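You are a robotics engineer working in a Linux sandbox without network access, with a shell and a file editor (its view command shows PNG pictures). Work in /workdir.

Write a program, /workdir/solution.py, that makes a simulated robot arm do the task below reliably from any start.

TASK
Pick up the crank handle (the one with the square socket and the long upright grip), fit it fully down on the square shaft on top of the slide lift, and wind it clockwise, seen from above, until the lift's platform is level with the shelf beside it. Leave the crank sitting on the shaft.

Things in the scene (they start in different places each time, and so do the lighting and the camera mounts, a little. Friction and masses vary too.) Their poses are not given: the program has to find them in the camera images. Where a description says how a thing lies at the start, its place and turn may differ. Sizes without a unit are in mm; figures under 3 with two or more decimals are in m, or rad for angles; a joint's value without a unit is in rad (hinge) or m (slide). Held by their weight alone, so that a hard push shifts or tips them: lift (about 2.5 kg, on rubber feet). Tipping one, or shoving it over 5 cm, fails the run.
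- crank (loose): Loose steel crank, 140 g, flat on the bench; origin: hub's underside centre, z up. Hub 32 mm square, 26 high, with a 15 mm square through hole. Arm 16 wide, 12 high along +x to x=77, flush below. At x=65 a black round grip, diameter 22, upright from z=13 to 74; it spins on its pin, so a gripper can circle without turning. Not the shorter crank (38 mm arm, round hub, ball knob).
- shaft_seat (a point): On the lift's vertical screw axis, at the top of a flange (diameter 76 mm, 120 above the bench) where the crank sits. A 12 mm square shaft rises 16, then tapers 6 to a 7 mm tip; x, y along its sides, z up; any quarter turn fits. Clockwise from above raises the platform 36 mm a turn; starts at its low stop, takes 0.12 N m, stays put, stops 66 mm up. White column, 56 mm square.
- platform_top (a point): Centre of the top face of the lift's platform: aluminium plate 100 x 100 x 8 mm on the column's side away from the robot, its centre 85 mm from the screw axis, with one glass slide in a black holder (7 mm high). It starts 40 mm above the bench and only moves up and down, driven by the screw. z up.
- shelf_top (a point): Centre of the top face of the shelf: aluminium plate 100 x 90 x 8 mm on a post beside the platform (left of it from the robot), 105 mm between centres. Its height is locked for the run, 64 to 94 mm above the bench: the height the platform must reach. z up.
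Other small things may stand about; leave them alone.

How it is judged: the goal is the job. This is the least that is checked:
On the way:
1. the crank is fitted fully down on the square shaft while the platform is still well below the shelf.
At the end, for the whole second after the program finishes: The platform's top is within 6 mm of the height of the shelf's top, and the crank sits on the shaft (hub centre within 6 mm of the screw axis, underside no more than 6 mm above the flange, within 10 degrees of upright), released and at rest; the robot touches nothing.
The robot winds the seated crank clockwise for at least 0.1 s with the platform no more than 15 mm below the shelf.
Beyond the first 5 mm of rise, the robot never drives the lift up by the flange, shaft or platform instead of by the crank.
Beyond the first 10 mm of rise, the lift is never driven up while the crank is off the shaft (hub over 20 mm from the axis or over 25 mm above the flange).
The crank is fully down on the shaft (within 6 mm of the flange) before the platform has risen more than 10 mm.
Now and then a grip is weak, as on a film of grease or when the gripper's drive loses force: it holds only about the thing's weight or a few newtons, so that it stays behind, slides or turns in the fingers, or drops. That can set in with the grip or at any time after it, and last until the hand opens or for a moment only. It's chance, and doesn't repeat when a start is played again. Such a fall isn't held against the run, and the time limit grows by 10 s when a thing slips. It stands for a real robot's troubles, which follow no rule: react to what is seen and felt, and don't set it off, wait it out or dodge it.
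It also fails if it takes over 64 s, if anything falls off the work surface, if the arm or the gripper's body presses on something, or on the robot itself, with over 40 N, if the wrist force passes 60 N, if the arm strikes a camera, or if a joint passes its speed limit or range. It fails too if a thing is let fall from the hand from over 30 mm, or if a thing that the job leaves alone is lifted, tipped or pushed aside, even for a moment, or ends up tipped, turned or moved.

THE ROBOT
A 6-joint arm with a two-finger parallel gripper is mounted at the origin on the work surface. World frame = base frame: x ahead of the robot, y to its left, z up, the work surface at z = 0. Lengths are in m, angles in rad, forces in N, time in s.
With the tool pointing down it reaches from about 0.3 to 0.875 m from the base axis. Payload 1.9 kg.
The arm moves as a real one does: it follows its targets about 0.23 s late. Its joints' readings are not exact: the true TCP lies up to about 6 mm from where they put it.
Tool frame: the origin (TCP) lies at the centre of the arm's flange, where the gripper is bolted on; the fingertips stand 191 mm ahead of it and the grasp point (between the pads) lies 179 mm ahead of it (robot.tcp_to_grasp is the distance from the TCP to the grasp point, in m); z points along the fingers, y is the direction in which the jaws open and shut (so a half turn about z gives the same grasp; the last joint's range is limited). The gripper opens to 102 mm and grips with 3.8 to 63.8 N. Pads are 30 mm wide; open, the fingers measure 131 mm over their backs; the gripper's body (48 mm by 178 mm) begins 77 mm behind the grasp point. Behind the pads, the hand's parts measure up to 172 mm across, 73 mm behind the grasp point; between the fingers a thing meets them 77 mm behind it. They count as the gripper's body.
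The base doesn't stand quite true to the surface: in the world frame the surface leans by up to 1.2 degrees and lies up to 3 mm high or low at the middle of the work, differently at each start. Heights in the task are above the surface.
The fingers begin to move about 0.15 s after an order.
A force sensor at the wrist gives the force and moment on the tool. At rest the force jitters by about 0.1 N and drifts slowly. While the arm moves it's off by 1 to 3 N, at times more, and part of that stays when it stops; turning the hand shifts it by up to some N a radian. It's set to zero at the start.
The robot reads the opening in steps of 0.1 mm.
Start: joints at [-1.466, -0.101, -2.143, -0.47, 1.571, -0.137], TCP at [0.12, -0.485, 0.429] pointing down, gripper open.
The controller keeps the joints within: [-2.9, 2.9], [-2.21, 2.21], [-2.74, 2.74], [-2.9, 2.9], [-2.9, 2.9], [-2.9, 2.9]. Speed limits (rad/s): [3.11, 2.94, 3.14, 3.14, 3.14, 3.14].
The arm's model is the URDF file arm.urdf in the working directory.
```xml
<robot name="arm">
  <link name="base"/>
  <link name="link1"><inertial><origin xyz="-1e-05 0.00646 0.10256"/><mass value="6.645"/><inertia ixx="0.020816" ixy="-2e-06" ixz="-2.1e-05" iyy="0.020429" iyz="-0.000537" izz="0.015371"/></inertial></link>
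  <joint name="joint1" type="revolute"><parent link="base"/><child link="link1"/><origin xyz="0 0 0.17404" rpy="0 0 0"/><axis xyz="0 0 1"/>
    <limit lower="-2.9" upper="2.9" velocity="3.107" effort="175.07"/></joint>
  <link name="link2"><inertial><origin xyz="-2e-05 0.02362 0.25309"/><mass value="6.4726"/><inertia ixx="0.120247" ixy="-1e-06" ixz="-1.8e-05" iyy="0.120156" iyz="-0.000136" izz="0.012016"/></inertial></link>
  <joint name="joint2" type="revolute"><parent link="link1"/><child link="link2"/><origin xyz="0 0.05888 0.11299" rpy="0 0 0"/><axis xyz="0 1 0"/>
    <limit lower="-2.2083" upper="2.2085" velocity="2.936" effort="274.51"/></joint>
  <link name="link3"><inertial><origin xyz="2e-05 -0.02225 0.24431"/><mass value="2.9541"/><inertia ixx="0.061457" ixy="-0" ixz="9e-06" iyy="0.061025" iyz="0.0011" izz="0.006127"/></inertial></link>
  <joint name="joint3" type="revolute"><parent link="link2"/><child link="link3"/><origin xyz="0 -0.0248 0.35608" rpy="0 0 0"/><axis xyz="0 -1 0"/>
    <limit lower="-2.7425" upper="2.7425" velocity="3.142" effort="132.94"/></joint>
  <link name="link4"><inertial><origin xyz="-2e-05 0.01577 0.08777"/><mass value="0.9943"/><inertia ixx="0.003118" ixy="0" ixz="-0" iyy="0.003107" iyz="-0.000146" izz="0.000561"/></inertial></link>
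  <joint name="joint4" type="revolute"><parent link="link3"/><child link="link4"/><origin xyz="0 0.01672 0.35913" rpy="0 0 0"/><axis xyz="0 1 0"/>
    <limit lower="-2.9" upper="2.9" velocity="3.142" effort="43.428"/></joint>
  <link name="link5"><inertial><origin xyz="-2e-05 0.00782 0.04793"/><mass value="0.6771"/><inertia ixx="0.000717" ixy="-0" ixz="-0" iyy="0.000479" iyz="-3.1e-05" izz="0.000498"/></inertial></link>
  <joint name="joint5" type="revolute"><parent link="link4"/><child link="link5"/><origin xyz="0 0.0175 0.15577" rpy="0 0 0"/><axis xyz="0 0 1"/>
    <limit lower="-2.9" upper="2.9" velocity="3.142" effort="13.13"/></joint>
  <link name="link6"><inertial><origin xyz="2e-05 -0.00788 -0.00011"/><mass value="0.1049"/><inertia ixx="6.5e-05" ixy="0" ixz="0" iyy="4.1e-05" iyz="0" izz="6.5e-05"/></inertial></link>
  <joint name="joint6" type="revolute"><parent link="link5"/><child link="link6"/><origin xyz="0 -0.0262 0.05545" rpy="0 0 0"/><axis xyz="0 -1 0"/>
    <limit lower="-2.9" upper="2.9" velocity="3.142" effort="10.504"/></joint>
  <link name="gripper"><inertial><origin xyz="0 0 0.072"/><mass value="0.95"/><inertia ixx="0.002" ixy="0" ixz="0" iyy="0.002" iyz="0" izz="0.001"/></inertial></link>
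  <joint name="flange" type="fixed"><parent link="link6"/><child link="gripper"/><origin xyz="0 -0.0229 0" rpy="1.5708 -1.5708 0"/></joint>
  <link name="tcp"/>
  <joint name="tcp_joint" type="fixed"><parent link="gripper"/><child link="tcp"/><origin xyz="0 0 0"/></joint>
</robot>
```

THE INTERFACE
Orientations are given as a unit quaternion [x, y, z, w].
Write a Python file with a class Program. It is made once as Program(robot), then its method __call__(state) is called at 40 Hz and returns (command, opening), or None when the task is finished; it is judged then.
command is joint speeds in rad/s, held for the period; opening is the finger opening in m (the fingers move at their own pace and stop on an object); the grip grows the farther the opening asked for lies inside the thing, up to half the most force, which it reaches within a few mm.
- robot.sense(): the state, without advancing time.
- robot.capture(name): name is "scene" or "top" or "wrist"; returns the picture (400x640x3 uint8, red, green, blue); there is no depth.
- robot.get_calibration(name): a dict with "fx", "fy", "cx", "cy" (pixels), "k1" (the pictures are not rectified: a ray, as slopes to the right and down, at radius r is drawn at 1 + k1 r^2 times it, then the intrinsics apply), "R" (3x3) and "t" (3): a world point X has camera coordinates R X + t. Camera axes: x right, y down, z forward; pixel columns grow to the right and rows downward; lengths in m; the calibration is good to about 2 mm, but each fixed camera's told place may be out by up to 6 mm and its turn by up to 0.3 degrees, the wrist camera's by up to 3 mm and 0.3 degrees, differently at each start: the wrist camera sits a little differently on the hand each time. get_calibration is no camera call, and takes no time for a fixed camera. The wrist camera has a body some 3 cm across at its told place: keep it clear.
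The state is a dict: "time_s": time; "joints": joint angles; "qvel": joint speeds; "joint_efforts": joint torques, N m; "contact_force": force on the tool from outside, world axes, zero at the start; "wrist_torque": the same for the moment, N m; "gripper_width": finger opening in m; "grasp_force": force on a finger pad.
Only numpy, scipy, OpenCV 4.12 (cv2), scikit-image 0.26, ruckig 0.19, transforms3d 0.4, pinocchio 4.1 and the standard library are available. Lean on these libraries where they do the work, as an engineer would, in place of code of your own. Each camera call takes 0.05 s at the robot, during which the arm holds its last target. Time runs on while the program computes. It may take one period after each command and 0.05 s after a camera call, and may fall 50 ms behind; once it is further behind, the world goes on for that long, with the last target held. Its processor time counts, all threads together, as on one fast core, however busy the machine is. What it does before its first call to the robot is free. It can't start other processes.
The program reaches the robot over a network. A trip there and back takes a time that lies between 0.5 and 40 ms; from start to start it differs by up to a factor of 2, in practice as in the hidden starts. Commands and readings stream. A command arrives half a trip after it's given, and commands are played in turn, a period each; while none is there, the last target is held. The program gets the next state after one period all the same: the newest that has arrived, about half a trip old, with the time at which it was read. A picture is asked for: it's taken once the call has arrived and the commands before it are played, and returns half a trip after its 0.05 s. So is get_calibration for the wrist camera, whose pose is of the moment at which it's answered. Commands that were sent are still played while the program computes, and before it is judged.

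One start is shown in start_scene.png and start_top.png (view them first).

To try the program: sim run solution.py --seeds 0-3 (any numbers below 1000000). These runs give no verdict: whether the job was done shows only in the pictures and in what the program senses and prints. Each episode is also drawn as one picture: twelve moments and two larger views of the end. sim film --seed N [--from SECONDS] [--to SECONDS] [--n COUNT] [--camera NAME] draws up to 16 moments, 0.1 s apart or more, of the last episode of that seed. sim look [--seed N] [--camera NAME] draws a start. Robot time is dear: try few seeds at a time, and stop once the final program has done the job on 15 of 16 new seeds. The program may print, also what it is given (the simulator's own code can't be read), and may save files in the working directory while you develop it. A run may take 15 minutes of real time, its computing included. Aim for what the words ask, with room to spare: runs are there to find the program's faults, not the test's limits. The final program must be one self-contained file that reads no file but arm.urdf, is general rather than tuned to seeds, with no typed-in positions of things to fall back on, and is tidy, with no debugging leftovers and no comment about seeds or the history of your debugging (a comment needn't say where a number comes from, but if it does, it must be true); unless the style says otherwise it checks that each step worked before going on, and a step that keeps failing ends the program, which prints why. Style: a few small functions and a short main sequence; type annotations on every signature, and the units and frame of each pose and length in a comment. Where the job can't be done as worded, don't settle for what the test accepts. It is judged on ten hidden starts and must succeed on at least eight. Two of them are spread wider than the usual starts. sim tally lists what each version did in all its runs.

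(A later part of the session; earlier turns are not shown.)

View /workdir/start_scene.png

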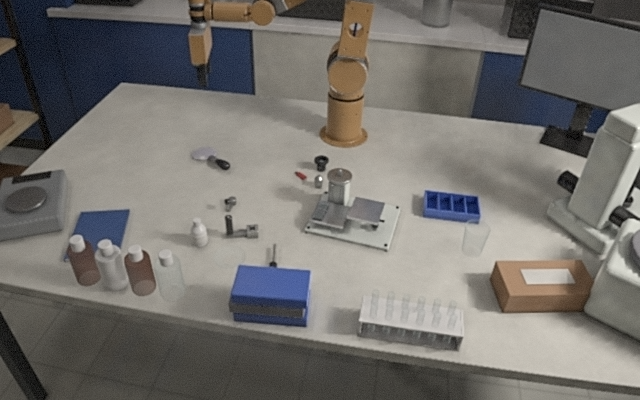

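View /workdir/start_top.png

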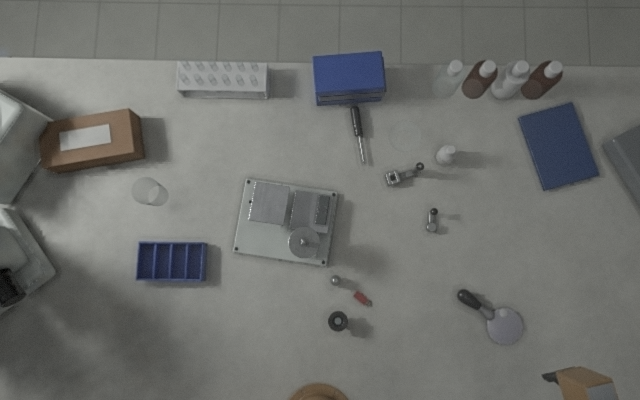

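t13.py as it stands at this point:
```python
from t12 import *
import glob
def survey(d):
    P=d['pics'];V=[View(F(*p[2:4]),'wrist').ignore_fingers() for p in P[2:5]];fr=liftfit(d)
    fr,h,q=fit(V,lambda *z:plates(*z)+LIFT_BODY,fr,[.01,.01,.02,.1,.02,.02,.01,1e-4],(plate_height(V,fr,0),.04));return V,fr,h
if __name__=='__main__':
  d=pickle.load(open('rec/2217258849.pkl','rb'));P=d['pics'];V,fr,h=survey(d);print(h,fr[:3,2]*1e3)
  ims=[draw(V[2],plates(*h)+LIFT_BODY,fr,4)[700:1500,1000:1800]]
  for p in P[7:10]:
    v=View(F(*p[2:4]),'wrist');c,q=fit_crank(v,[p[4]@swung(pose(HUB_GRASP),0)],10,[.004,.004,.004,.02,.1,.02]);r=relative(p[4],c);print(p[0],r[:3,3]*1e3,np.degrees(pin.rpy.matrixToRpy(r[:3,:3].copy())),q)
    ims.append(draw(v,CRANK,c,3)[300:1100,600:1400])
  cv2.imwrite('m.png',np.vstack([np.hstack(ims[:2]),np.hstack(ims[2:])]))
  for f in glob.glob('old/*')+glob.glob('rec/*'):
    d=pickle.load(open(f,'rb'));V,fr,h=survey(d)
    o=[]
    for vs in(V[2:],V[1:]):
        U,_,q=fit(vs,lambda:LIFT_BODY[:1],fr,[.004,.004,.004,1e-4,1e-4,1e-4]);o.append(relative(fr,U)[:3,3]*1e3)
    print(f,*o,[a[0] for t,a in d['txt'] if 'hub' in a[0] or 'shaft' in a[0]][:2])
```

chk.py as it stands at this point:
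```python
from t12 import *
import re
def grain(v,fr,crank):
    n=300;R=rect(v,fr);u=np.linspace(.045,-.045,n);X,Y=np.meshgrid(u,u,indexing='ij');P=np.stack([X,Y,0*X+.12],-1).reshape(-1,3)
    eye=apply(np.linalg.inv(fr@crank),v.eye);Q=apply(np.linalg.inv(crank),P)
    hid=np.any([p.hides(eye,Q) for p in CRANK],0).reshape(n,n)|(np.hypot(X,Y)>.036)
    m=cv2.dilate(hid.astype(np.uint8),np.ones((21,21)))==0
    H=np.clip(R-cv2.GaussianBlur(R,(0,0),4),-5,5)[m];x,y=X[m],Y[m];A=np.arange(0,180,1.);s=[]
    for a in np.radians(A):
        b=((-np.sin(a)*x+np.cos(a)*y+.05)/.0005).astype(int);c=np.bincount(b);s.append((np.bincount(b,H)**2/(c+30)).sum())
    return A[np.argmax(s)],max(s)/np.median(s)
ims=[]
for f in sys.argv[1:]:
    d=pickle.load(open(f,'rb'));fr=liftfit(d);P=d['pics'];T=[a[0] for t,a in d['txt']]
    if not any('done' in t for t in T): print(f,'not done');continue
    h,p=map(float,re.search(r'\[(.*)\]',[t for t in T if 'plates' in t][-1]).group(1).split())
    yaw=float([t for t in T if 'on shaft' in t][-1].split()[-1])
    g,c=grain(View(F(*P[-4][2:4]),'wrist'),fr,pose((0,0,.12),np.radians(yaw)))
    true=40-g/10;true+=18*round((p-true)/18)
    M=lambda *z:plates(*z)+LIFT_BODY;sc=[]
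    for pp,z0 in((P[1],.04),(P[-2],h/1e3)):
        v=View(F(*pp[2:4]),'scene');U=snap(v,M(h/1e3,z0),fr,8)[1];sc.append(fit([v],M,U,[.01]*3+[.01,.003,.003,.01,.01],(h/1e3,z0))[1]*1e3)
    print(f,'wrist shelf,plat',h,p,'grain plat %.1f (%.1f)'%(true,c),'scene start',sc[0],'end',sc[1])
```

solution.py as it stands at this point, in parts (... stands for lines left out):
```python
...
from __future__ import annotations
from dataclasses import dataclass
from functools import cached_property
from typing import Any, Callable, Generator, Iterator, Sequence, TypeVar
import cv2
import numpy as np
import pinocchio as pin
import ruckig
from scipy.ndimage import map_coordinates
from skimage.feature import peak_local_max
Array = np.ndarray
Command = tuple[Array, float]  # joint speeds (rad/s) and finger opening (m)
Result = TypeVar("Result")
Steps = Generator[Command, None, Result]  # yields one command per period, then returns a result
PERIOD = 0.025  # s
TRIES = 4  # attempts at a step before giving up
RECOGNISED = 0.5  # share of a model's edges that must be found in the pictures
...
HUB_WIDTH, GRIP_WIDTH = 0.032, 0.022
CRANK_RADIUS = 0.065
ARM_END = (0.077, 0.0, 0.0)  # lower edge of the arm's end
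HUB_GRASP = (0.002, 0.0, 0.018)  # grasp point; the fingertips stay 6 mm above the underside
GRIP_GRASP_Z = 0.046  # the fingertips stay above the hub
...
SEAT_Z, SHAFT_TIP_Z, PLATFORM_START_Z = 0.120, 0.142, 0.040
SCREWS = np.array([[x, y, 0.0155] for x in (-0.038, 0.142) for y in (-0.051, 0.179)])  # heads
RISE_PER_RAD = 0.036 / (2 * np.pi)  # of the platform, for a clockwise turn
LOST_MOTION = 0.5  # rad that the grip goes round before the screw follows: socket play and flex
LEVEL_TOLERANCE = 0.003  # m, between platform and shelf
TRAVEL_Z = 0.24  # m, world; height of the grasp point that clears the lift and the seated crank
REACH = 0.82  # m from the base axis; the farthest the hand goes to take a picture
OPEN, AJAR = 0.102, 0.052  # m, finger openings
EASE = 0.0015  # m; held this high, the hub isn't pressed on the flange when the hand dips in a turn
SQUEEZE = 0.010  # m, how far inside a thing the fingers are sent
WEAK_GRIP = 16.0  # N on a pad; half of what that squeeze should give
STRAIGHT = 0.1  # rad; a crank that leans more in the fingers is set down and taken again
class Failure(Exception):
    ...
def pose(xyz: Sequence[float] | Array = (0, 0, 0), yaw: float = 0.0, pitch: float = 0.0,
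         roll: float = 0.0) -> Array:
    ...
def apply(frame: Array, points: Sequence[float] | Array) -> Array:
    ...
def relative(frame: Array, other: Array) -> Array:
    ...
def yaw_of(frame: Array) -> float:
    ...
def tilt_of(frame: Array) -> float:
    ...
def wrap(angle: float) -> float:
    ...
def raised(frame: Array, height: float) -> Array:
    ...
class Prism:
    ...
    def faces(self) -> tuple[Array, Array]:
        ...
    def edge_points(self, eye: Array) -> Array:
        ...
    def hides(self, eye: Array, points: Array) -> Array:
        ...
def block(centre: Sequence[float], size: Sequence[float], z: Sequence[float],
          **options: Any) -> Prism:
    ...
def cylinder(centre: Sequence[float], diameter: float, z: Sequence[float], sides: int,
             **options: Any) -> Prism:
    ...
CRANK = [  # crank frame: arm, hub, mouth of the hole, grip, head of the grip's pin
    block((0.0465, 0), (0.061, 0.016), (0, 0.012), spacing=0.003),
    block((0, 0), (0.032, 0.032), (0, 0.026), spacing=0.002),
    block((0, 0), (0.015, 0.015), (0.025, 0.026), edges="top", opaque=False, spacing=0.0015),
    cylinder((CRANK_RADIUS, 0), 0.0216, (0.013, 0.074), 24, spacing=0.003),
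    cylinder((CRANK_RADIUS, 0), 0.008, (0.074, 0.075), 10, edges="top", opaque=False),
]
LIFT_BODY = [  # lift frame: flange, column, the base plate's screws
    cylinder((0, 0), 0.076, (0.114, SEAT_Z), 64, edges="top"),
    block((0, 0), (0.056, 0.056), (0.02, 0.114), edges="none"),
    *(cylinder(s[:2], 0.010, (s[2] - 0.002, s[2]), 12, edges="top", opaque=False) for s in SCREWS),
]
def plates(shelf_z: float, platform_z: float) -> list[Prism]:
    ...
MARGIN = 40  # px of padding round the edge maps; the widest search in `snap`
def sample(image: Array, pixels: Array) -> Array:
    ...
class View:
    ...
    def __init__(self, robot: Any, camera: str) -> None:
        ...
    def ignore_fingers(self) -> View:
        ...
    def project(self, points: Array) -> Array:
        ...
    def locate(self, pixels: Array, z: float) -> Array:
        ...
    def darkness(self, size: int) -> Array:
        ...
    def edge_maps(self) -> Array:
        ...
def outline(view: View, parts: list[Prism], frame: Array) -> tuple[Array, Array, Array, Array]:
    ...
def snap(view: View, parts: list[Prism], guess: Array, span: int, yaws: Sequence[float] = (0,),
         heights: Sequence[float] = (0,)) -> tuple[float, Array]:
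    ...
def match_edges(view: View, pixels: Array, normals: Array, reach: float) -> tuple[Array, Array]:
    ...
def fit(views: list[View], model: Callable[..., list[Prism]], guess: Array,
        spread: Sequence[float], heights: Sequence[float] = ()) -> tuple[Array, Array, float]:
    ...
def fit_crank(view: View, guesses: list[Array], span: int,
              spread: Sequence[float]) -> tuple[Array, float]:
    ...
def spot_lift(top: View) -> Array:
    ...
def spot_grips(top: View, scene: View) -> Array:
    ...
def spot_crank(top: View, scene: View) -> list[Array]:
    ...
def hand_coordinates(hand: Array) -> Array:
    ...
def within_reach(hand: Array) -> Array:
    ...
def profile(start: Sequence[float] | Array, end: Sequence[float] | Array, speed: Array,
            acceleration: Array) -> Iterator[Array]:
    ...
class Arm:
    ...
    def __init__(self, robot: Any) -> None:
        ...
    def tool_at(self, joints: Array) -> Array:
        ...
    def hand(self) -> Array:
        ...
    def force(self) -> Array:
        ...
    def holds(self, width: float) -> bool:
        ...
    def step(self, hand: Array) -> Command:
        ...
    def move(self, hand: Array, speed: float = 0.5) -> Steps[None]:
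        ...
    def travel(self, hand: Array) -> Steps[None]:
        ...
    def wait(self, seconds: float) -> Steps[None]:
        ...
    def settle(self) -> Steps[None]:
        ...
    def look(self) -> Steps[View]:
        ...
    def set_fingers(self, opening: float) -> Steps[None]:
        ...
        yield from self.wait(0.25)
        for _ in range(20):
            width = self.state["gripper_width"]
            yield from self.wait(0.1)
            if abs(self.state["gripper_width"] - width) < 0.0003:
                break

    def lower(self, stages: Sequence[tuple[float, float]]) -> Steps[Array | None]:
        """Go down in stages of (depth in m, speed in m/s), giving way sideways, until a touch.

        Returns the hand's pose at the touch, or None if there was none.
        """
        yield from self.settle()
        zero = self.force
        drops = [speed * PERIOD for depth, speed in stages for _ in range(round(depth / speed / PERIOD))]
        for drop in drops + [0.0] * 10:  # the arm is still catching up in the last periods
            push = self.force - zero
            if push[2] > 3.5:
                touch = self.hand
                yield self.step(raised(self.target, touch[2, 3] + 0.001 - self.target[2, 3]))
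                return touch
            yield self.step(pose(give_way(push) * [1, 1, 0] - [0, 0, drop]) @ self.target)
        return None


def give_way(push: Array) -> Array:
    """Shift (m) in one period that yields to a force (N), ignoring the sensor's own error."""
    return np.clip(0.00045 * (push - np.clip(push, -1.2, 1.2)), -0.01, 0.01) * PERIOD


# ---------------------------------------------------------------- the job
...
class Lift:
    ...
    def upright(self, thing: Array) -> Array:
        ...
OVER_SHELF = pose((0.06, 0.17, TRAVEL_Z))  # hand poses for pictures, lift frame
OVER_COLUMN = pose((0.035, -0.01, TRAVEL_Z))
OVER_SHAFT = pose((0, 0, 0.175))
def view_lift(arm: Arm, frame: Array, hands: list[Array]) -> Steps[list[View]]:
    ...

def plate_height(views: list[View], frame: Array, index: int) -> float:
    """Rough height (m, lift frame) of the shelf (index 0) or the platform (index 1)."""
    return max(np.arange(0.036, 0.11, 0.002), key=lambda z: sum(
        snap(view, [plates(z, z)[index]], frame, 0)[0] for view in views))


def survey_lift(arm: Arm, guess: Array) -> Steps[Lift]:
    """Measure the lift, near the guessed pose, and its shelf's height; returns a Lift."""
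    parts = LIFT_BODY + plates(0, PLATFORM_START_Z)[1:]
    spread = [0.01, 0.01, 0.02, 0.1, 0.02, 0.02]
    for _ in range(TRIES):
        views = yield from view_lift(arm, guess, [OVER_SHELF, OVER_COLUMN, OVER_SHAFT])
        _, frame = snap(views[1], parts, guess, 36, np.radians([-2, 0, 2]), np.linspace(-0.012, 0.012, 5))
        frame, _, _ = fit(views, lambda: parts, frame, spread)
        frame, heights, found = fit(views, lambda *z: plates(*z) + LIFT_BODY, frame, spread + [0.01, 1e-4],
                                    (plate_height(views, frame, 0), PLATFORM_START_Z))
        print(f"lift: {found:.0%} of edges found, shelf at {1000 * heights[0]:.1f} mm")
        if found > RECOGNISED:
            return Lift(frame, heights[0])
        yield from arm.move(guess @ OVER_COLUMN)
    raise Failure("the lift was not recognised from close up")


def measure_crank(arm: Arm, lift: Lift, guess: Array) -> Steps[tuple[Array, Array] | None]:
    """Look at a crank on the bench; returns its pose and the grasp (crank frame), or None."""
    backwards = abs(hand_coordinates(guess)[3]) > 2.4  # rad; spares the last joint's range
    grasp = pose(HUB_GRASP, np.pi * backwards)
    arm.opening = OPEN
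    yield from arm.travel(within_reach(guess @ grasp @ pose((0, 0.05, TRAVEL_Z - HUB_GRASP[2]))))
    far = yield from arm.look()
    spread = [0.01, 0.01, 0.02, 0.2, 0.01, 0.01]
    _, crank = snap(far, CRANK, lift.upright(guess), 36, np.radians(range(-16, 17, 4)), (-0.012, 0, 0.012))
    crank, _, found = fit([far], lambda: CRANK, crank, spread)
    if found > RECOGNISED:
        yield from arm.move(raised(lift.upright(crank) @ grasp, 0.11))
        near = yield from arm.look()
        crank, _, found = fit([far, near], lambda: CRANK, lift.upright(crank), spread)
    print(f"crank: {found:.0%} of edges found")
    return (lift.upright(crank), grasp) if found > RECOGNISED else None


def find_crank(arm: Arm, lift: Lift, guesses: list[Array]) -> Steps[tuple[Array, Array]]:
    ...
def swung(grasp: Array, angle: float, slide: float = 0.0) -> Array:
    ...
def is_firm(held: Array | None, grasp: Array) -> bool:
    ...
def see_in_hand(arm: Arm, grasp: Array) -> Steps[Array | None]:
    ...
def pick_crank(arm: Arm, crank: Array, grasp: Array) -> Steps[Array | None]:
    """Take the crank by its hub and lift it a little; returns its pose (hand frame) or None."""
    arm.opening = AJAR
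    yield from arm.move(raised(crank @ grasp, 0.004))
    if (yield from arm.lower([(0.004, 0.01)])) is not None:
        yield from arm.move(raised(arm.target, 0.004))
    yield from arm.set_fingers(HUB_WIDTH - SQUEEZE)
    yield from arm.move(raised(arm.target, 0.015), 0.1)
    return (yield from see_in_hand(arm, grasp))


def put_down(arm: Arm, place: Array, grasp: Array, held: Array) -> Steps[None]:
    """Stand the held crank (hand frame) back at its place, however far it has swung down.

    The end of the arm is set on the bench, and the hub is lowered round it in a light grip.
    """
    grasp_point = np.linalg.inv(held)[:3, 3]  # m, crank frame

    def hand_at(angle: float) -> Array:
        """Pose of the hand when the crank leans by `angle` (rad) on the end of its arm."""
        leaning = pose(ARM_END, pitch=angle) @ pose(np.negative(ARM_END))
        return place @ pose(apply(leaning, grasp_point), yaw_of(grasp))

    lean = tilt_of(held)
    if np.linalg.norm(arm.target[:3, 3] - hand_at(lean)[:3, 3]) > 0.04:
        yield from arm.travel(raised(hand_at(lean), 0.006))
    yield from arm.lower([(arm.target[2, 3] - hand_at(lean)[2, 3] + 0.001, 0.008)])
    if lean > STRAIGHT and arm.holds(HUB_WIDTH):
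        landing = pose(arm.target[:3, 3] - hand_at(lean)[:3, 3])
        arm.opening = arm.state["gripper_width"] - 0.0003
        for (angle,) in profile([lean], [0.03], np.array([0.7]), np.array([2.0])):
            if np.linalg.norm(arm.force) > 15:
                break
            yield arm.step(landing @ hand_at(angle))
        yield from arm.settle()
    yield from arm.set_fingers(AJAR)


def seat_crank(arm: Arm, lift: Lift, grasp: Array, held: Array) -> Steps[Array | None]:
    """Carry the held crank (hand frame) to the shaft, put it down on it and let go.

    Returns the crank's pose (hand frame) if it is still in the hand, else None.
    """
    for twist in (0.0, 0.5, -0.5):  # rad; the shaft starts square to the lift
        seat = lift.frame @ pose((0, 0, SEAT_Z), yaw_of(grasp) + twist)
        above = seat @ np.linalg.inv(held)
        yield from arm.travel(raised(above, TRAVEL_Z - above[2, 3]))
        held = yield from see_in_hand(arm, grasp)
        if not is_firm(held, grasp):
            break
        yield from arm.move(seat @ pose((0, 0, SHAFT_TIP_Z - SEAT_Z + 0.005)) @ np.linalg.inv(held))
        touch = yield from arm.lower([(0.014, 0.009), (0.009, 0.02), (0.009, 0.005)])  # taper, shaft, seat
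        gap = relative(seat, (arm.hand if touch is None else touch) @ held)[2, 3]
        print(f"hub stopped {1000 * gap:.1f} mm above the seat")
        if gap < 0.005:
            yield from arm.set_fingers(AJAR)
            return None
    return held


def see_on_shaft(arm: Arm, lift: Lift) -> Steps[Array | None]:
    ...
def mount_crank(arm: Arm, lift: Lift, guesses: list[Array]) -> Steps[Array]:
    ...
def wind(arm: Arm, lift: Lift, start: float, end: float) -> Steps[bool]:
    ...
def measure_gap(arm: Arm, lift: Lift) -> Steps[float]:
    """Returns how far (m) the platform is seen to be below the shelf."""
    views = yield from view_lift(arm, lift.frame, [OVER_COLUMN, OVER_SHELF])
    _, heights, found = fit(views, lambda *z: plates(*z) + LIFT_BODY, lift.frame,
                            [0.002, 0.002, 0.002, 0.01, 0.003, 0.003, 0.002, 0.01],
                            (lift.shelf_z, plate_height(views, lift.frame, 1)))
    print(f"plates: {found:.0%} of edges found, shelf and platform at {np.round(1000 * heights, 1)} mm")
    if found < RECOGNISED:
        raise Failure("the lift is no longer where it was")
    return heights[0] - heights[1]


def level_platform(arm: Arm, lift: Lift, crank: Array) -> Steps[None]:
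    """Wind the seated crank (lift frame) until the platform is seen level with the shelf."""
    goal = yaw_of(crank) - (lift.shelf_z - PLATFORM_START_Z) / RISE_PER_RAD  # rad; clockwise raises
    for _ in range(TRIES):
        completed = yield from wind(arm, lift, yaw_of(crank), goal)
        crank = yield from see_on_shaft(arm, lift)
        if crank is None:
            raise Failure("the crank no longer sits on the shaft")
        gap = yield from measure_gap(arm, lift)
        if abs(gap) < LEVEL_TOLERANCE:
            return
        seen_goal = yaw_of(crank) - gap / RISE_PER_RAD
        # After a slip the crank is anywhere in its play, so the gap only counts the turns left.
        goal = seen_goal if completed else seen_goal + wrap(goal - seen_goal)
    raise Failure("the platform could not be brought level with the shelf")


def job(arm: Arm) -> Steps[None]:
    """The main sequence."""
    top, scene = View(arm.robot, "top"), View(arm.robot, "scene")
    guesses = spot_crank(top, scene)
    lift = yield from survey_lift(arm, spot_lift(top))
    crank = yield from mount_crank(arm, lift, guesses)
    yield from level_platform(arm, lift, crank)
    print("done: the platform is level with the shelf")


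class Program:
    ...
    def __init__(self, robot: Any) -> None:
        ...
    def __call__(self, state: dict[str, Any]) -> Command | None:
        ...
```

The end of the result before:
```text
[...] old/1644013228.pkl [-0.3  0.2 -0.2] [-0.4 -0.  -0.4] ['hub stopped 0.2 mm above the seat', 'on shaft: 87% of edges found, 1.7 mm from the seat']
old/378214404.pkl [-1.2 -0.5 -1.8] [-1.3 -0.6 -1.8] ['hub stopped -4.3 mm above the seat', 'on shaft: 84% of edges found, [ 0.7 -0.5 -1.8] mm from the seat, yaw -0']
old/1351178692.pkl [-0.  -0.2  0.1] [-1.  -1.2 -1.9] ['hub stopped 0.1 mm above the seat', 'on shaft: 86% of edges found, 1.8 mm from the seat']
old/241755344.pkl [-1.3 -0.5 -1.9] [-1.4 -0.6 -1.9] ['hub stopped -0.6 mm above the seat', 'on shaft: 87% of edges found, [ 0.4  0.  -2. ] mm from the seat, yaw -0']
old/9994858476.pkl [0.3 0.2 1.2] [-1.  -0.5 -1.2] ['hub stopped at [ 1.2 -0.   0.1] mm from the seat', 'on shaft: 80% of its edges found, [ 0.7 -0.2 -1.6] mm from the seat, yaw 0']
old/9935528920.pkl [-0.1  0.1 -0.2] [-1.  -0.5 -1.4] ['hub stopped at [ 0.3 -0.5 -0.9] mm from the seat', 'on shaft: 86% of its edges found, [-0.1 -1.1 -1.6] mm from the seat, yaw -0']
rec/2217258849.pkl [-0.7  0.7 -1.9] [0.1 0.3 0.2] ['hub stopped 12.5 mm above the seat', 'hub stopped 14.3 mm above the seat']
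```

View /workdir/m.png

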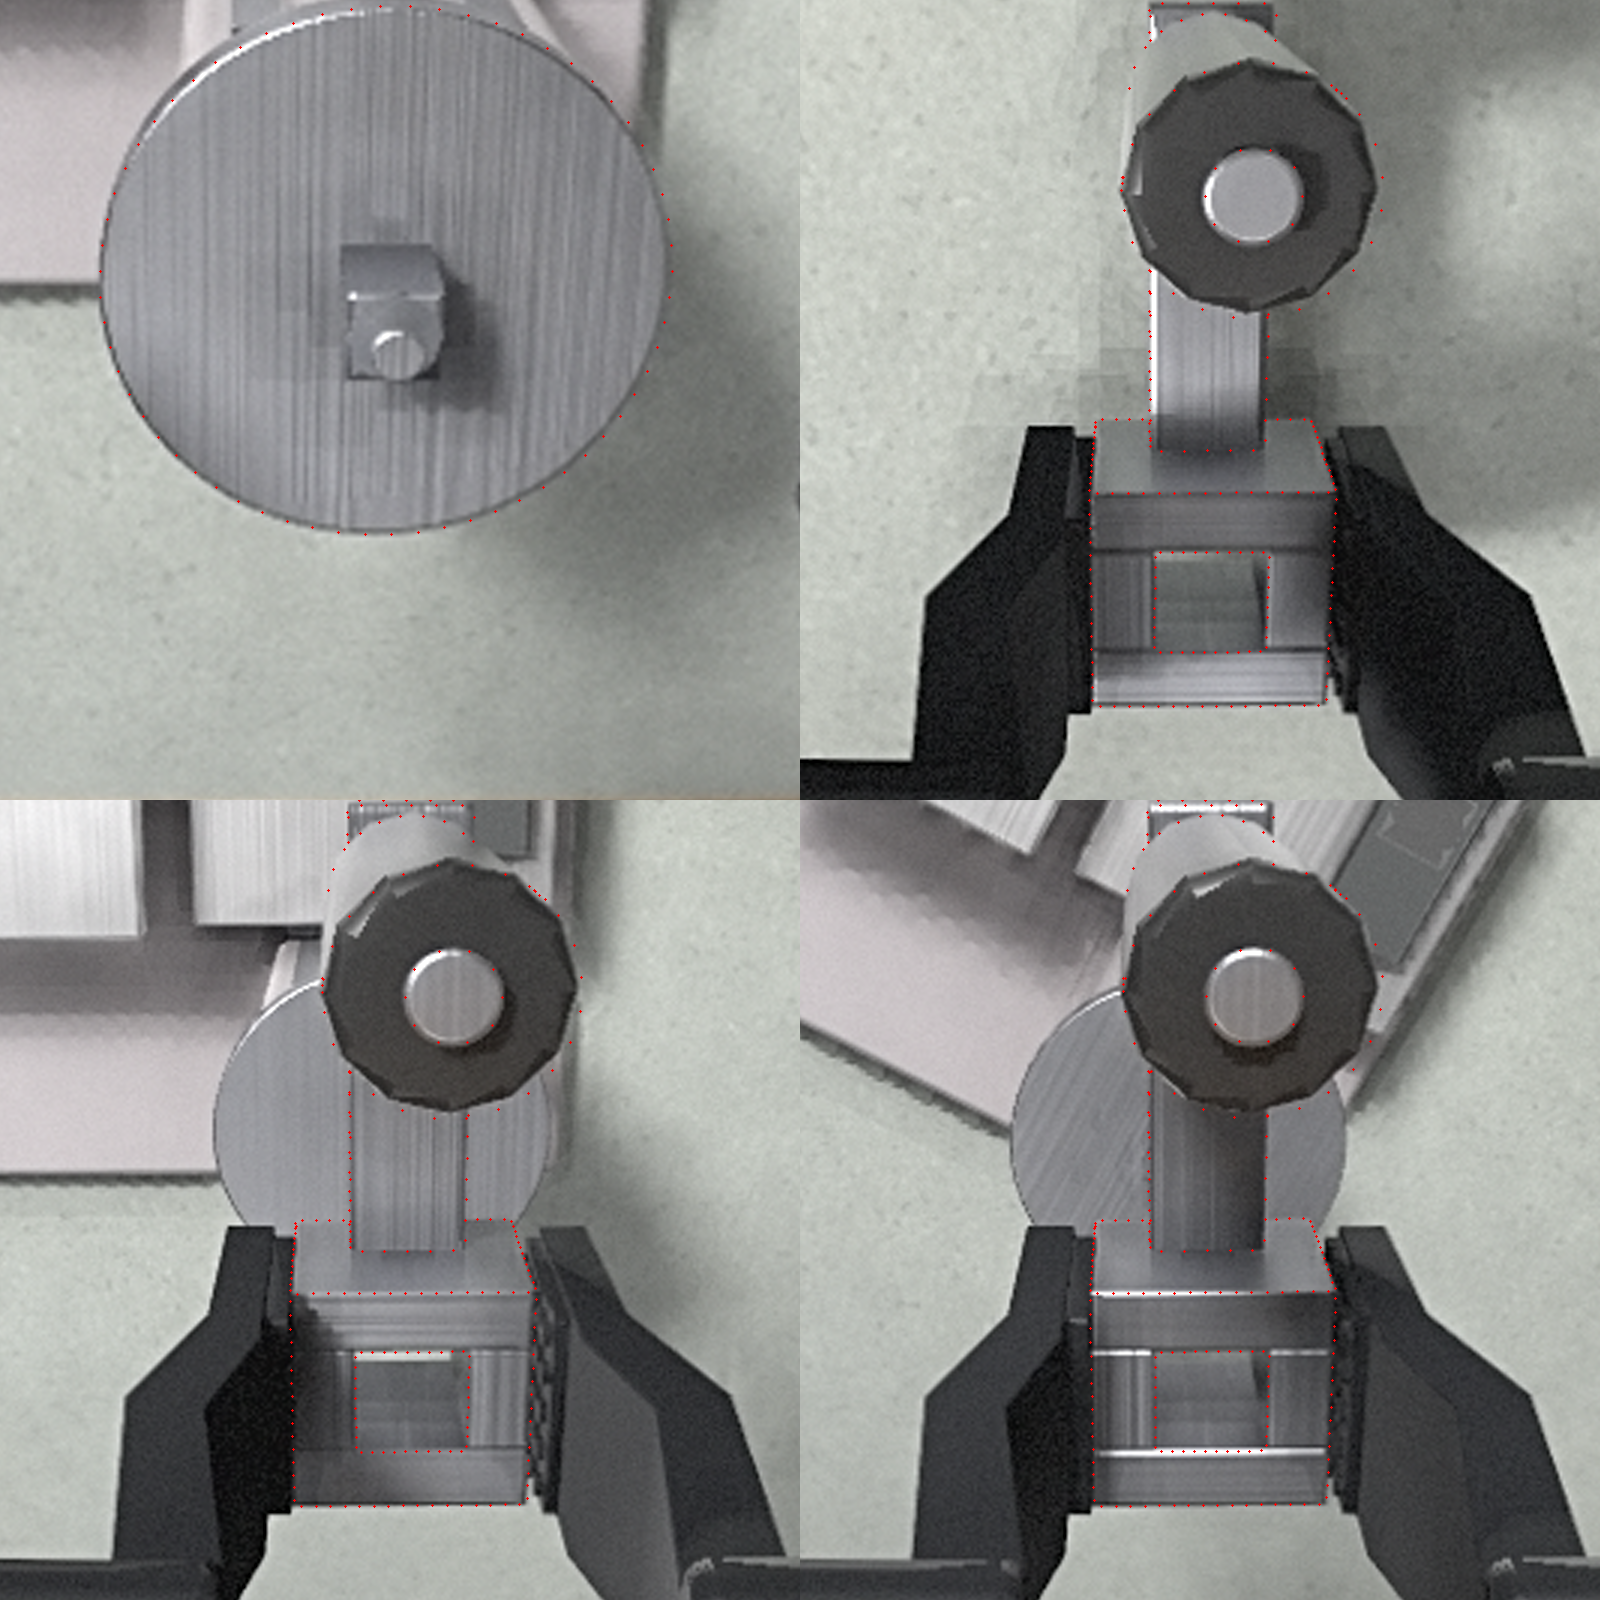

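```bash
cd /workdir; cat > t14.py <<'E'
from t13 import *
d=pickle.load(open('rec/2217258849.pkl','rb'));V,fr,h=survey(d);L=d['log']
for a,b in((18.9,20.3),(24.5,25.2)):
  k=np.nonzero((L[:,0]>a)&(L[:,0]<b))[0][::2];I=np.linalg.inv(fr);o=np.array([-3.1,-1.9,-140.1])
  print(np.c_[L[k,0]*10,apply(I,L[k,1:4])*1e3+o,apply(I,L[k,4:7])*1e3+o,(L[k,7:10]-L[k[0],7:10])@fr[:3,:3],(L[k,12:15]-L[k[0],12:15])@fr[:3,:3]*100])
print(fr*1000)
E
python3 t14.py
```

```text
[[189.1   1.   -0.1  22.4   1.2  -0.   24.8   0.    0.    0.    0.    0.    0. ]
 [189.6   1.   -0.1  22.    1.2  -0.   24.4   0.2   0.   -0.2  -1.5  -1.4   0.6]
 [190.1   1.   -0.1  21.5   1.2  -0.   23.9   0.2   0.   -0.3  -0.3  -0.2   2.9]
 [190.6   1.   -0.1  21.1   1.2  -0.   23.5   0.1   0.1  -0.2  -1.3   0.4  -0.5]
 [191.1   1.   -0.1  20.6   1.2  -0.   23.    0.2   0.2  -0.3  -0.9   1.6   1.6]
 [191.6   1.   -0.1  20.2   1.2  -0.   22.6   0.2   0.2  -0.2  -0.9   0.6  -1.4]
 [192.1   1.   -0.1  19.7   1.2  -0.   22.2   0.3   0.2  -0.1  -0.2   0.4  -0.2]
 [192.6   1.   -0.1  19.3   1.2  -0.   21.7   0.3   0.1  -0.3  -0.7   0.5   0.5]
 [193.1   1.   -0.1  18.8   1.2  -0.   21.3   0.4   0.1  -0.2  -1.4   0.4   2.2]
 [193.6   1.   -0.1  18.4   1.2  -0.   20.8   0.5   0.1  -0.3  -0.    2.   -0.3]
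 [194.1   0.9  -0.1  17.9   1.1  -0.1  20.4   0.5   0.1  -0.2  -0.5   0.4   0.5]
 [194.6   0.9  -0.1  17.5   1.1  -0.1  19.9   0.3   0.2  -0.1   0.4  -0.   -0.1]
 [195.1   0.9  -0.1  17.    1.1  -0.1  19.5   0.1   0.1  -0.2  -1.9   0.7  -0.2]
 [195.6   0.9  -0.1  16.6   1.1  -0.1  19.    0.    0.2  -0.1   0.6   0.8   0.6]
 [196.1   0.9  -0.1  16.1   1.1  -0.1  18.6   0.2   0.2  -0.4   1.3   0.    1.6]
 [196.6   0.9  -0.1  15.7   1.1  -0.1  18.1   0.3   0.2  -0.3   0.3   1.3  -0.5]
 [197.1   0.9  -0.1  14.9   1.1  -0.1  17.7   0.1   0.   -0.4  -0.4   1.1   1. ]
 [197.6   0.9  -0.1  13.9   1.1  -0.1  17.2   0.   -0.   -0.1   0.8   2.1  -0.3]
 [198.1   0.9  -0.1  12.9   1.1  -0.1  16.8   0.1   0.1  -0.4  -0.1   3.7   0.9]
 [198.6   0.8  -0.1  11.9   1.1  -0.1  16.3  -0.2   0.1  -0.1  -1.3  14.    0.6]
 [199.1   0.8  -0.2  10.9   1.1  -0.1  15.6  -1.3   0.1   0.7  -0.1  40.6   1.9]
 [199.6   0.9  -0.1  15.9   1.1  -0.1  14.9  -3.4   0.3   5.2   1.4  87.8   1.8]
 [200.1   0.9  -0.1  16.2   1.4  -0.2  14.5  -9.2   0.5  13.1   7.4 220.5   2. ]
 [200.6   0.9  -0.1  18.4   1.6  -0.2  14.3 -12.3   0.6  17.9  11.8 284.3   0.7]
 [201.1   1.   -0.1  24.    1.6  -0.2  14.4 -11.2   0.6  13.6  10.3 257.8   0.1]
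 [201.6   1.2  -0.   33.4   1.3  -0.2  14.6  -4.1   0.5   7.2   7.1 102.5   1.9]
 [202.1   1.4   0.   45.9   0.8  -0.1  15.    0.4  -0.2   0.2  -0.8   1.    0.8]
 [202.6   1.7   0.1  59.8  -0.1  -0.   16.4   0.3   0.   -1.5  -0.8   1.8   0.3]]
[[245.2  -1.7   1.3  14.2  -1.5   1.3  16.6   0.    0.    0.    0.    0.    0. ]
 [245.8  -1.7   1.3  13.7  -1.5   1.3  16.2   0.2   0.1   0.    0.    0.3   0.4]
 [246.2  -1.7   1.3  13.3  -1.5   1.3  15.7  -0.1   0.1   0.2   0.8   1.7   0.8]
 [246.8  -1.7   1.3  12.6  -1.5   1.2  15.3  -0.1  -0.   -0.    0.8   0.2   1.3]
 [247.2  -1.7   1.2  11.6  -1.5   1.2  14.8  -0.2   0.1   0.7  -1.2   1.8   0.6]
 [247.8  -1.7   1.2  10.6  -1.4   1.2  14.6  -0.3  -0.    2.1  -0.7  10.9   0.2]
 [248.2  -1.7   1.3  15.3  -1.1   1.2  14.3  -1.   -0.3   3.6  -0.8  24.5   0.3]
 [248.8  -1.7   1.3  15.6  -1.    1.2  13.9  -1.2  -0.1   5.1   3.3  30.    1.3]
 [249.2  -1.6   1.3  17.8  -1.    1.3  13.4   0.1   1.8   1.2  45.1   7.3  -0.6]
 [249.8  -1.5   1.3  23.4  -1.3   1.4  13.    1.2   2.1   0.3  48.1 -27.5  -1.7]
 [250.2  -1.4   1.4  32.8  -1.6   1.5  13.1   4.5   1.5  -1.2  32.6 -99.1  -2.2]
 [250.8  -1.1   1.4  45.3  -2.1   1.6  13.8   2.2   1.2   0.7  12.8 -36.3   2.9]
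 [251.2  -0.9   1.5  59.3  -3.    1.4  15.6  -0.2  -0.1  -0.9  -0.9   1.2   0.1]
 [251.8  -0.7   1.6  72.9  -3.4   1.5  19.7  -0.4  -0.2  -2.   -0.    1.1   0.7]]
[[ 951.4 -307.7  -14.9  542.8]
 [ 307.6  951.5  -10.4  193.9]
 [  17.4    5.3  999.8    3.1]
 [   0.     0.     0.  1000. ]]
```

```bash
cd /workdir; cat > t15.py <<'E'
from t13 import *
import solution as S
from scipy.optimize import least_squares
seen={};
for f in sorted(glob.glob('old/*')+glob.glob('rec/*')):
    d=pickle.load(open(f,'rb'));key=tuple(np.round(d['pics'][0][3]['t'],4))
    if np.linalg.norm(d['pics'][2][4][:3,3]-d['pics'][3][4][:3,3])>.15 and key not in seen: seen[key]=d
data=[]
for d in seen.values():
    V,fr,h=survey(d);obs=[]
    for v in V:
        P,own,uv,n=outline(v,plates(*h)+LIFT_BODY,fr);dd,w=match_edges(v,uv,n,2);obs.append((v,P,own,uv,n,dd,w))
    M=lambda *z:plates(*z)+LIFT_BODY;v=View(F(*d['pics'][1][2:4]),'scene');U=snap(v,M(*h),fr,8)[1];z=fit([v],M,U,[.01]*3+[.01,.003,.003,.01,.01],h)[1]
    data.append((fr,h,obs,z))
def res(x,free):
    g=x[:9]*free;out=[x[:9]*.01]
    for i,(fr,h,obs,_) in enumerate(data):
        y=x[9+7*i:16+7*i]*1e-3;T=fr@pose(y[:3],*y[3:6])
        for v,P,own,uv,n,dd,w in obs:
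            Q=P.copy();s=own>=4;Q[s,2]+=g[0]*1e-3;Q[s,0]+=np.where(P[s,0]<.05,g[1],g[2])*1e-3;Q[s,1]+=np.where(P[s,1]<.05,g[3],g[4])*1e-3
            for k,c,hw in((0,(.085,.105),(.0494,.0444)),(1,(.085,0),(.0494,.0494))):
                m=own==k;Q[m,:2]+=(P[m,:2]-c)/hw*g[5+k]*.5e-3
            m=own==2;Q[m,:2]*=1+g[7]/76;Q[own==0,2]+=y[6]
            p=(v.project(apply(T,Q))-v.centre)*(1+g[8]*1e-3)+v.centre
            out.append(np.sqrt(w)*(((p-uv)*n).sum(1)-dd))
    return np.concatenate(out)
np.set_printoptions(precision=2)
print('scene',np.array([(z[0]-z[1])*1e3+40 for *_,z in data]))
for free in([0]*9,[1]*8+[0],[1]*9):
    r=least_squares(res,np.zeros(9+7*len(data)),args=(np.array(free),),loss='cauchy',f_scale=.6,max_nfev=15)
    print(r.cost,r.x[:9]*free);print('   ',np.array([d[1][0]*1e3+r.x[15+7*i] for i,d in enumerate(data)]))
E
time python3 t15.py
```

```text
scene [74.83 87.56 93.39 84.24 68.17 72.59 82.71 78.2  84.81 66.21 90.18 64.5 ]
1329.4826550505898 [0. 0. 0. 0. 0. 0. 0. 0. 0.]
    [72.51 85.77 91.89 81.02 67.55 71.17 79.61 76.25 83.88 63.35 87.04 61.81]
1284.4120562286107 [-1.34 -0.66  0.04 -0.16  0.5  -0.33 -0.22  0.06 -0.  ]
    [72.88 86.11 92.11 81.36 67.82 71.42 79.84 76.44 84.   63.61 87.34 62.03]
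1283.57645652217 [-1.17 -0.61  0.08 -0.11  0.54 -0.32 -0.21  0.01 -1.97]
    [72.9  86.1  92.06 81.36 67.81 71.43 79.84 76.43 84.01 63.66 87.33 62.01]

real	0m52.341s
user	1m3.165s
sys	0m5.065s
```

```bash
cd /workdir; python3 - <<'E'
s=open('chk.py').read()
s=s.replace('''yaw=float([t for t in T if 'on shaft' in t][-1].split()[-1])''','''yaw=np.degrees(yaw_of(relative(fr,fit_crank(View(F(*P[-4][2:4]),'wrist'),[fr@pose((0,0,.12),a) for a in np.radians(range(0,360,4))],6,[.004]*3+[.1,.02,.02])[0])));h0=[t for t in T if 'lift:' in t][0].split()[-2]''').replace("print(f,'wrist","print(f,h0,'wrist")
open('chk.py','w').write(s)
E
python3 chk.py old/1[3-8]*.pkl old/304*
```

```text
old/1343558476.pkl 72.4 wrist shelf,plat 72.5 70.3 grain plat 73.9 (3.8) scene start [74.3 39.4] end [74.7 71.5]
old/1346463528.pkl 85.7 wrist shelf,plat 85.9 83.8 grain plat 85.0 (3.5) scene start [86.6 39. ] end [83.8 82.4]
old/1351178692.pkl 91.8 wrist shelf,plat 91.3 91.7 grain plat 91.7 (9.6) scene start [92.8 40.6] end [91.1 89.4]
old/1465947078.pkl 81.1 wrist shelf,plat 81.2 79.2 grain plat 80.8 (29.9) scene start [83.7 39.2] end [83.3 79.4]
old/1467446627.pkl 85.6 wrist shelf,plat 85.8 83.5 grain plat 84.9 (3.8) scene start [86.7 39. ] end [83.5 81.7]
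old/1495408563.pkl 72.4 wrist shelf,plat 72.3 69.9 grain plat 71.6 (2.7) scene start [74.3 39.4] end [75.  71.4]
old/1644013228.pkl 72.4 wrist shelf,plat 72.5 70.1 grain plat 71.9 (3.2) scene start [74.3 39.4] end [74.8 71.5]
old/1765852130.pkl 67.5 wrist shelf,plat 67.5 67.4 grain plat 66.6 (4.5) scene start [67.7 39.7] end [66.9 66.8]
old/1874764562.pkl 71.2 wrist shelf,plat 70.9 70.9 grain plat 64.8 (2.1) scene start [72.1 39.6] end [72.1 70.4]
old/304694142.pkl 79.6 wrist shelf,plat 80.0 78.3 grain plat 79.5 (2.1) scene start [81.4 39.3] end [79.7 76.2]
```

```bash
cd /workdir; sed -n '1,7p' t15.py > t16.py; cat >> t16.py <<'E'
for d in seen.values():
    V,fr,h=survey(d);M=lambda *z:plates(*z)+LIFT_BODY
    U,z,q=fit(V,M,fr,[.01,.01,.02,.1,.02,.02,.01,.01],h)
    v=View(F(*d['pics'][1][2:4]),'scene');W=snap(v,M(*h),fr,8)[1];_,zs,qs=fit([v],M,W,[.01]*3+[.01,.003,.003,.01,.01],h)
    print('%.1f'%(h[0]*1e3),z*1e3,'diff %.1f'%((z[0]-z[1])*1e3+40),'scene %.1f'%((zs[0]-zs[1])*1e3+40),'%.2f'%qs,relative(fr,U)[:3,3]*1e3)
E
python3 t16.py
```

```text
72.4 [72.4 38.6] diff 73.8 scene 74.8 0.83 [-0.1 -0.1  0.2]
85.7 [85.8 38.6] diff 87.2 scene 87.6 0.71 [ 0.2 -0.2  0.1]
91.8 [91.8 39.8] diff 92.0 scene 93.4 0.74 [-0.  -0.1  0.1]
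81.1 [81.2 37.6] diff 83.5 scene 84.2 0.88 [-0.2 -0.2  0.8]
67.5 [67.6 37.7] diff 69.9 scene 68.2 0.80 [-0.2  0.1 -0.2]
71.2 [71.3 38.2] diff 73.1 scene 72.6 0.69 [ 0.2 -0.3  0.4]
79.6 [79.5 37.5] diff 82.0 scene 82.7 0.73 [-0.2  0.1  0.2]
76.2 [76.  38.2] diff 77.9 scene 78.2 0.72 [ 0.3 -0.3  0.6]
83.9 [83.5 39.2] diff 84.3 scene 84.8 0.83 [ 0.1 -0.2  0.6]
63.2 [63.1 39.8] diff 63.3 scene 66.2 0.74 [-0. -0.  0.]
87.0 [86.9 39.5] diff 87.5 scene 90.2 0.79 [-0.  -0.   0.1]
61.9 [61.9 39.8] diff 62.1 scene 64.5 0.81 [-0.  -0.   0.1]
```

```bash
cd /workdir; python3 - <<'E'
s=open('solution.py').read()
def rep(a,b):
    global s
    assert s.count(a)==1,a
    s=s.replace(a,b)
def sect(a,b,new):
    global s
    i=s.index(a);j=s.index(b,i);s=s[:i]+new+s[j:]
sect("    def lower(","def give_way",'''    def lower(self, stages: Sequence[tuple[float, float]], up: Array) -> Steps[tuple[Array, Array]]:
        """Go down in stages of (depth in m, speed in m/s) against the direction `up`, until a touch.

        Returns the hand's pose where it stopped and the force (N, world) of the touch, or zero.
        """
        yield from self.settle()
        zero = self.force
        drops = [speed * PERIOD for depth, speed in stages for _ in range(round(depth / speed / PERIOD))]
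        for drop in drops + [0.0] * 10:  # the arm is still catching up in the last periods
            push = self.force - zero
            if push[2] > 3.5:
                touch = self.hand
                yield self.step(raised(self.target, touch[2, 3] + 0.001 - self.target[2, 3]))
                yield from self.wait(0.05)
                return touch, push + self.force - zero
            yield self.step(pose(give_way(push) * [1, 1, 0] - drop * up) @ self.target)
        return self.hand, np.zeros(3)


''')
rep("return touch, push + self.force - zero","return touch, (push + self.force - zero) / 2")
rep('''    if (yield from arm.lower([(0.004, 0.01)])) is not None:
''','''    _, push = yield from arm.lower([(0.004, 0.01)], crank[:3, 2])
    if push.any():
''')
rep("+ 0.001, 0.008)])","+ 0.001, 0.008)], place[:3, 2])")
rep('''def seat_crank(''','''def push_home(arm: Arm, seat: Array, held: Array) -> Steps[bool]:
    """Lower the held crank (hand frame) to its seated pose; returns whether it got there.

    Where the hub catches on the shaft's taper, the hand steps aside the way it is pushed.
    """
    yield from arm.move(seat @ pose((0, 0, SHAFT_TIP_Z - SEAT_Z + 0.005)) @ np.linalg.inv(held))
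    for _ in range(TRIES):
        height = relative(seat, arm.target @ held)[2, 3]
        taper, shaft, landing = (height - 0.011, 0.009), (min(height, 0.011) - 0.004, 0.02), (0.009, 0.005)
        hand, push = yield from arm.lower([taper, shaft, landing], seat[:3, 2])
        gap = relative(seat, hand @ held)[2, 3]
        print(f"hub stopped {1000 * gap:.1f} mm above the seat")
        if gap < 0.005:
            return True
        aside = 0.0015 * push[:2] / max(np.hypot(*push[:2]), 1.0)
        yield from arm.move(pose((*aside, 0.002)) @ arm.target)
    return False


def seat_crank(''')
sect("        yield from arm.move(seat @ pose((0, 0, SHAFT_TIP_Z - SEAT_Z + 0.005)) @ np.linalg.inv(held))\n        touch","            yield from arm.set_fingers(AJAR)\n            return None","        if (yield from push_home(arm, seat, held)):\n")
sect("def survey_lift","def measure_crank",'''def fit_gap(views: list[View], frame: Array, heights: Sequence[float]) -> tuple[Array, float, float]:
    """The lift's pose, the shelf's height over the platform (m) and the share of edges found."""
    frame, heights, found = fit(views, lambda *z: plates(*z) + LIFT_BODY, frame,
                                [0.01, 0.01, 0.01, 0.02, 0.005, 0.005, 0.01, 0.01], heights)
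    return frame, heights[0] - heights[1], found


def survey_lift(arm: Arm, guess: Array, scene: View) -> Steps[Lift]:
    """Measure the lift, which is near the guessed pose, and the height of its shelf."""
    parts = LIFT_BODY + plates(0, PLATFORM_START_Z)[1:]
    for _ in range(TRIES):
        views = yield from view_lift(arm, guess, [OVER_SHELF, OVER_COLUMN, OVER_SHAFT])
        _, frame = snap(views[1], parts, guess, 36, np.radians([-2, 0, 2]), np.linspace(-0.012, 0.012, 5))
        frame, _, _ = fit(views, lambda: parts, frame, [0.01, 0.01, 0.02, 0.1, 0.02, 0.02])
        heights = (plate_height(views, frame, 0), PLATFORM_START_Z)
        frame, gap, found = fit_gap(views, frame, heights)
        if found > RECOGNISED:
            _, in_scene = snap(scene, plates(*heights) + LIFT_BODY, frame, 8)
            _, side_gap, side_found = fit_gap([scene], in_scene, heights)
            print(f"shelf {1000 * gap:.1f} mm above the platform, {1000 * side_gap:.1f} mm from the side")
            if side_found > RECOGNISED and abs(side_gap - gap) < 0.005:
                gap = (gap + side_gap) / 2
            return Lift(frame, PLATFORM_START_Z + gap)
        yield from arm.move(guess @ OVER_COLUMN)
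    raise Failure("the lift was not recognised from close up")


''')
sect("    _, heights, found = fit(views, lambda *z: plates(*z) + LIFT_BODY, lift.frame","def level_platform",'''    _, gap, found = fit_gap(views, lift.frame, (lift.shelf_z, plate_height(views, lift.frame, 1)))
    if found < RECOGNISED:
        raise Failure("the lift is no longer where it was")
    print(f"shelf {1000 * gap:.1f} mm above the platform")
    return gap


''')
rep("survey_lift(arm, spot_lift(top))","survey_lift(arm, spot_lift(top), scene)")
open('solution.py','w').write(s)
E
cat >> mk.py <<'E'
open('fF.py','w').write(open('solution.py').read()+open('wrap.txt').read()+'''
_ph=push_home
def push_home(arm,seat,held):
    a=seat[0,3]*1e4%6.28;print('offset dir',np.cos(a),np.sin(a))
    return (yield from _ph(arm,seat@pose((.0035*np.cos(a),.0035*np.sin(a),0)),held))
''')
E
python3 mk.py; awk 'length>110' solution.py; mv rec/* old; sim run fF.py --seeds 2005,3,9,2007 | grep -v 'drawn\|in hand\|crank:'; cat solution.py wrap.txt > dev.py;  sim run dev.py --seeds 2005 | grep -v 'drawn\|in hand\|crank:'
```

```text
seed 2005: ran (39.16 s, 1.2 s of it while the program computed)
  peaks (forces smoothed over 0.04 s; joint_speed as a share of its limit): {'wrist_N': 11.99, 'joint_speed': 0.44}
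  printed:
    6.1 shelf 22.0 mm above the platform, 24.0 mm from the side
    16.9 offset dir -0.7287230559328464 -0.6848085190415593
    19.9 hub stopped 15.0 mm above the seat
    22.9 hub stopped -0.9 mm above the seat
    25.0 on shaft: 83% of edges found, 3.6 mm from the seat
    35.5 on shaft: 75% of edges found, 2.6 mm from the seat
    37.5 shelf -0.9 mm above the platform
    37.5 done: the platform is level with the shelf
    37.5 rec/2553463151.pkl
seed 3: ran (39.75 s, 0.84 s of it while the program computed)
  peaks (forces smoothed over 0.04 s; joint_speed as a share of its limit): {'wrist_N': 8.09, 'joint_speed': 0.37}
  printed:
    5.9 shelf 24.5 mm above the platform, 25.4 mm from the side
    15.7 offset dir -0.5500179546081652 -0.8351528300907867
    18.6 hub stopped 15.1 mm above the seat
    20.1 hub stopped 13.9 mm above the seat
    23.2 hub stopped -1.6 mm above the seat
    25.3 on shaft: 84% of edges found, 2.0 mm from the seat
    36.2 on shaft: 74% of edges found, 0.9 mm from the seat
    38.2 shelf 0.8 mm above the platform
    38.2 done: the platform is level with the shelf
    38.2 rec/2554874837.pkl
seed 9: ran (41.93 s, 1.15 s of it while the program computed)
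  peaks (forces smoothed over 0.04 s; joint_speed as a share of its limit): {'wrist_N': 11.3, 'joint_speed': 0.64}
  printed:
    5.9 shelf 44.2 mm above the platform, 44.4 mm from the side
    16.6 offset dir -0.9087788792427918 -0.41727802319582474
    19.5 hub stopped 15.5 mm above the seat
    22.5 hub stopped -0.1 mm above the seat
    24.7 on shaft: 76% of edges found, 2.9 mm from the seat
    38.3 on shaft: 75% of edges found, 2.3 mm from the seat
    40.4 shelf 0.1 mm above the platform
    40.4 done: the platform is level with the shelf
    40.4 rec/2561219499.pkl
seed 2007: ran (54.39 s, 1.53 s of it while the program computed)
  peaks (forces smoothed over 0.04 s; joint_speed as a share of its limit): {'wrist_N': 12.32, 'joint_speed': 0.38}
  printed:
    6.0 shelf 30.1 mm above the platform, 31.3 mm from the side
    16.7 setting the crank down to take it again
    32.0 offset dir -0.9288430176553101 0.37047354636056995
    36.9 hub stopped -1.4 mm above the seat
    39.1 on shaft: 83% of edges found, 2.8 mm from the seat
    50.8 on shaft: 79% of edges found, 4.5 mm from the seat
    52.8 shelf 0.8 mm above the platform
    52.8 done: the platform is level with the shelf
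    52.8 rec/2583644572.pkl
4 run
seed 2005: ran (38.33 s, 1.44 s of it while the program computed)
  peaks (forces smoothed over 0.04 s; joint_speed as a share of its limit): {'wrist_N': 8.33, 'joint_speed': 0.44}
  printed:
    6.2 shelf 22.1 mm above the platform, 24.0 mm from the side
    21.9 hub stopped -0.8 mm above the seat
    24.0 on shaft: 83% of edges found, 3.7 mm from the seat
    34.6 on shaft: 75% of edges found, 2.4 mm from the seat
    36.7 shelf -1.1 mm above the platform
    36.7 done: the platform is level with the shelf
    36.7 rec/2645551547.pkl
1 run
```

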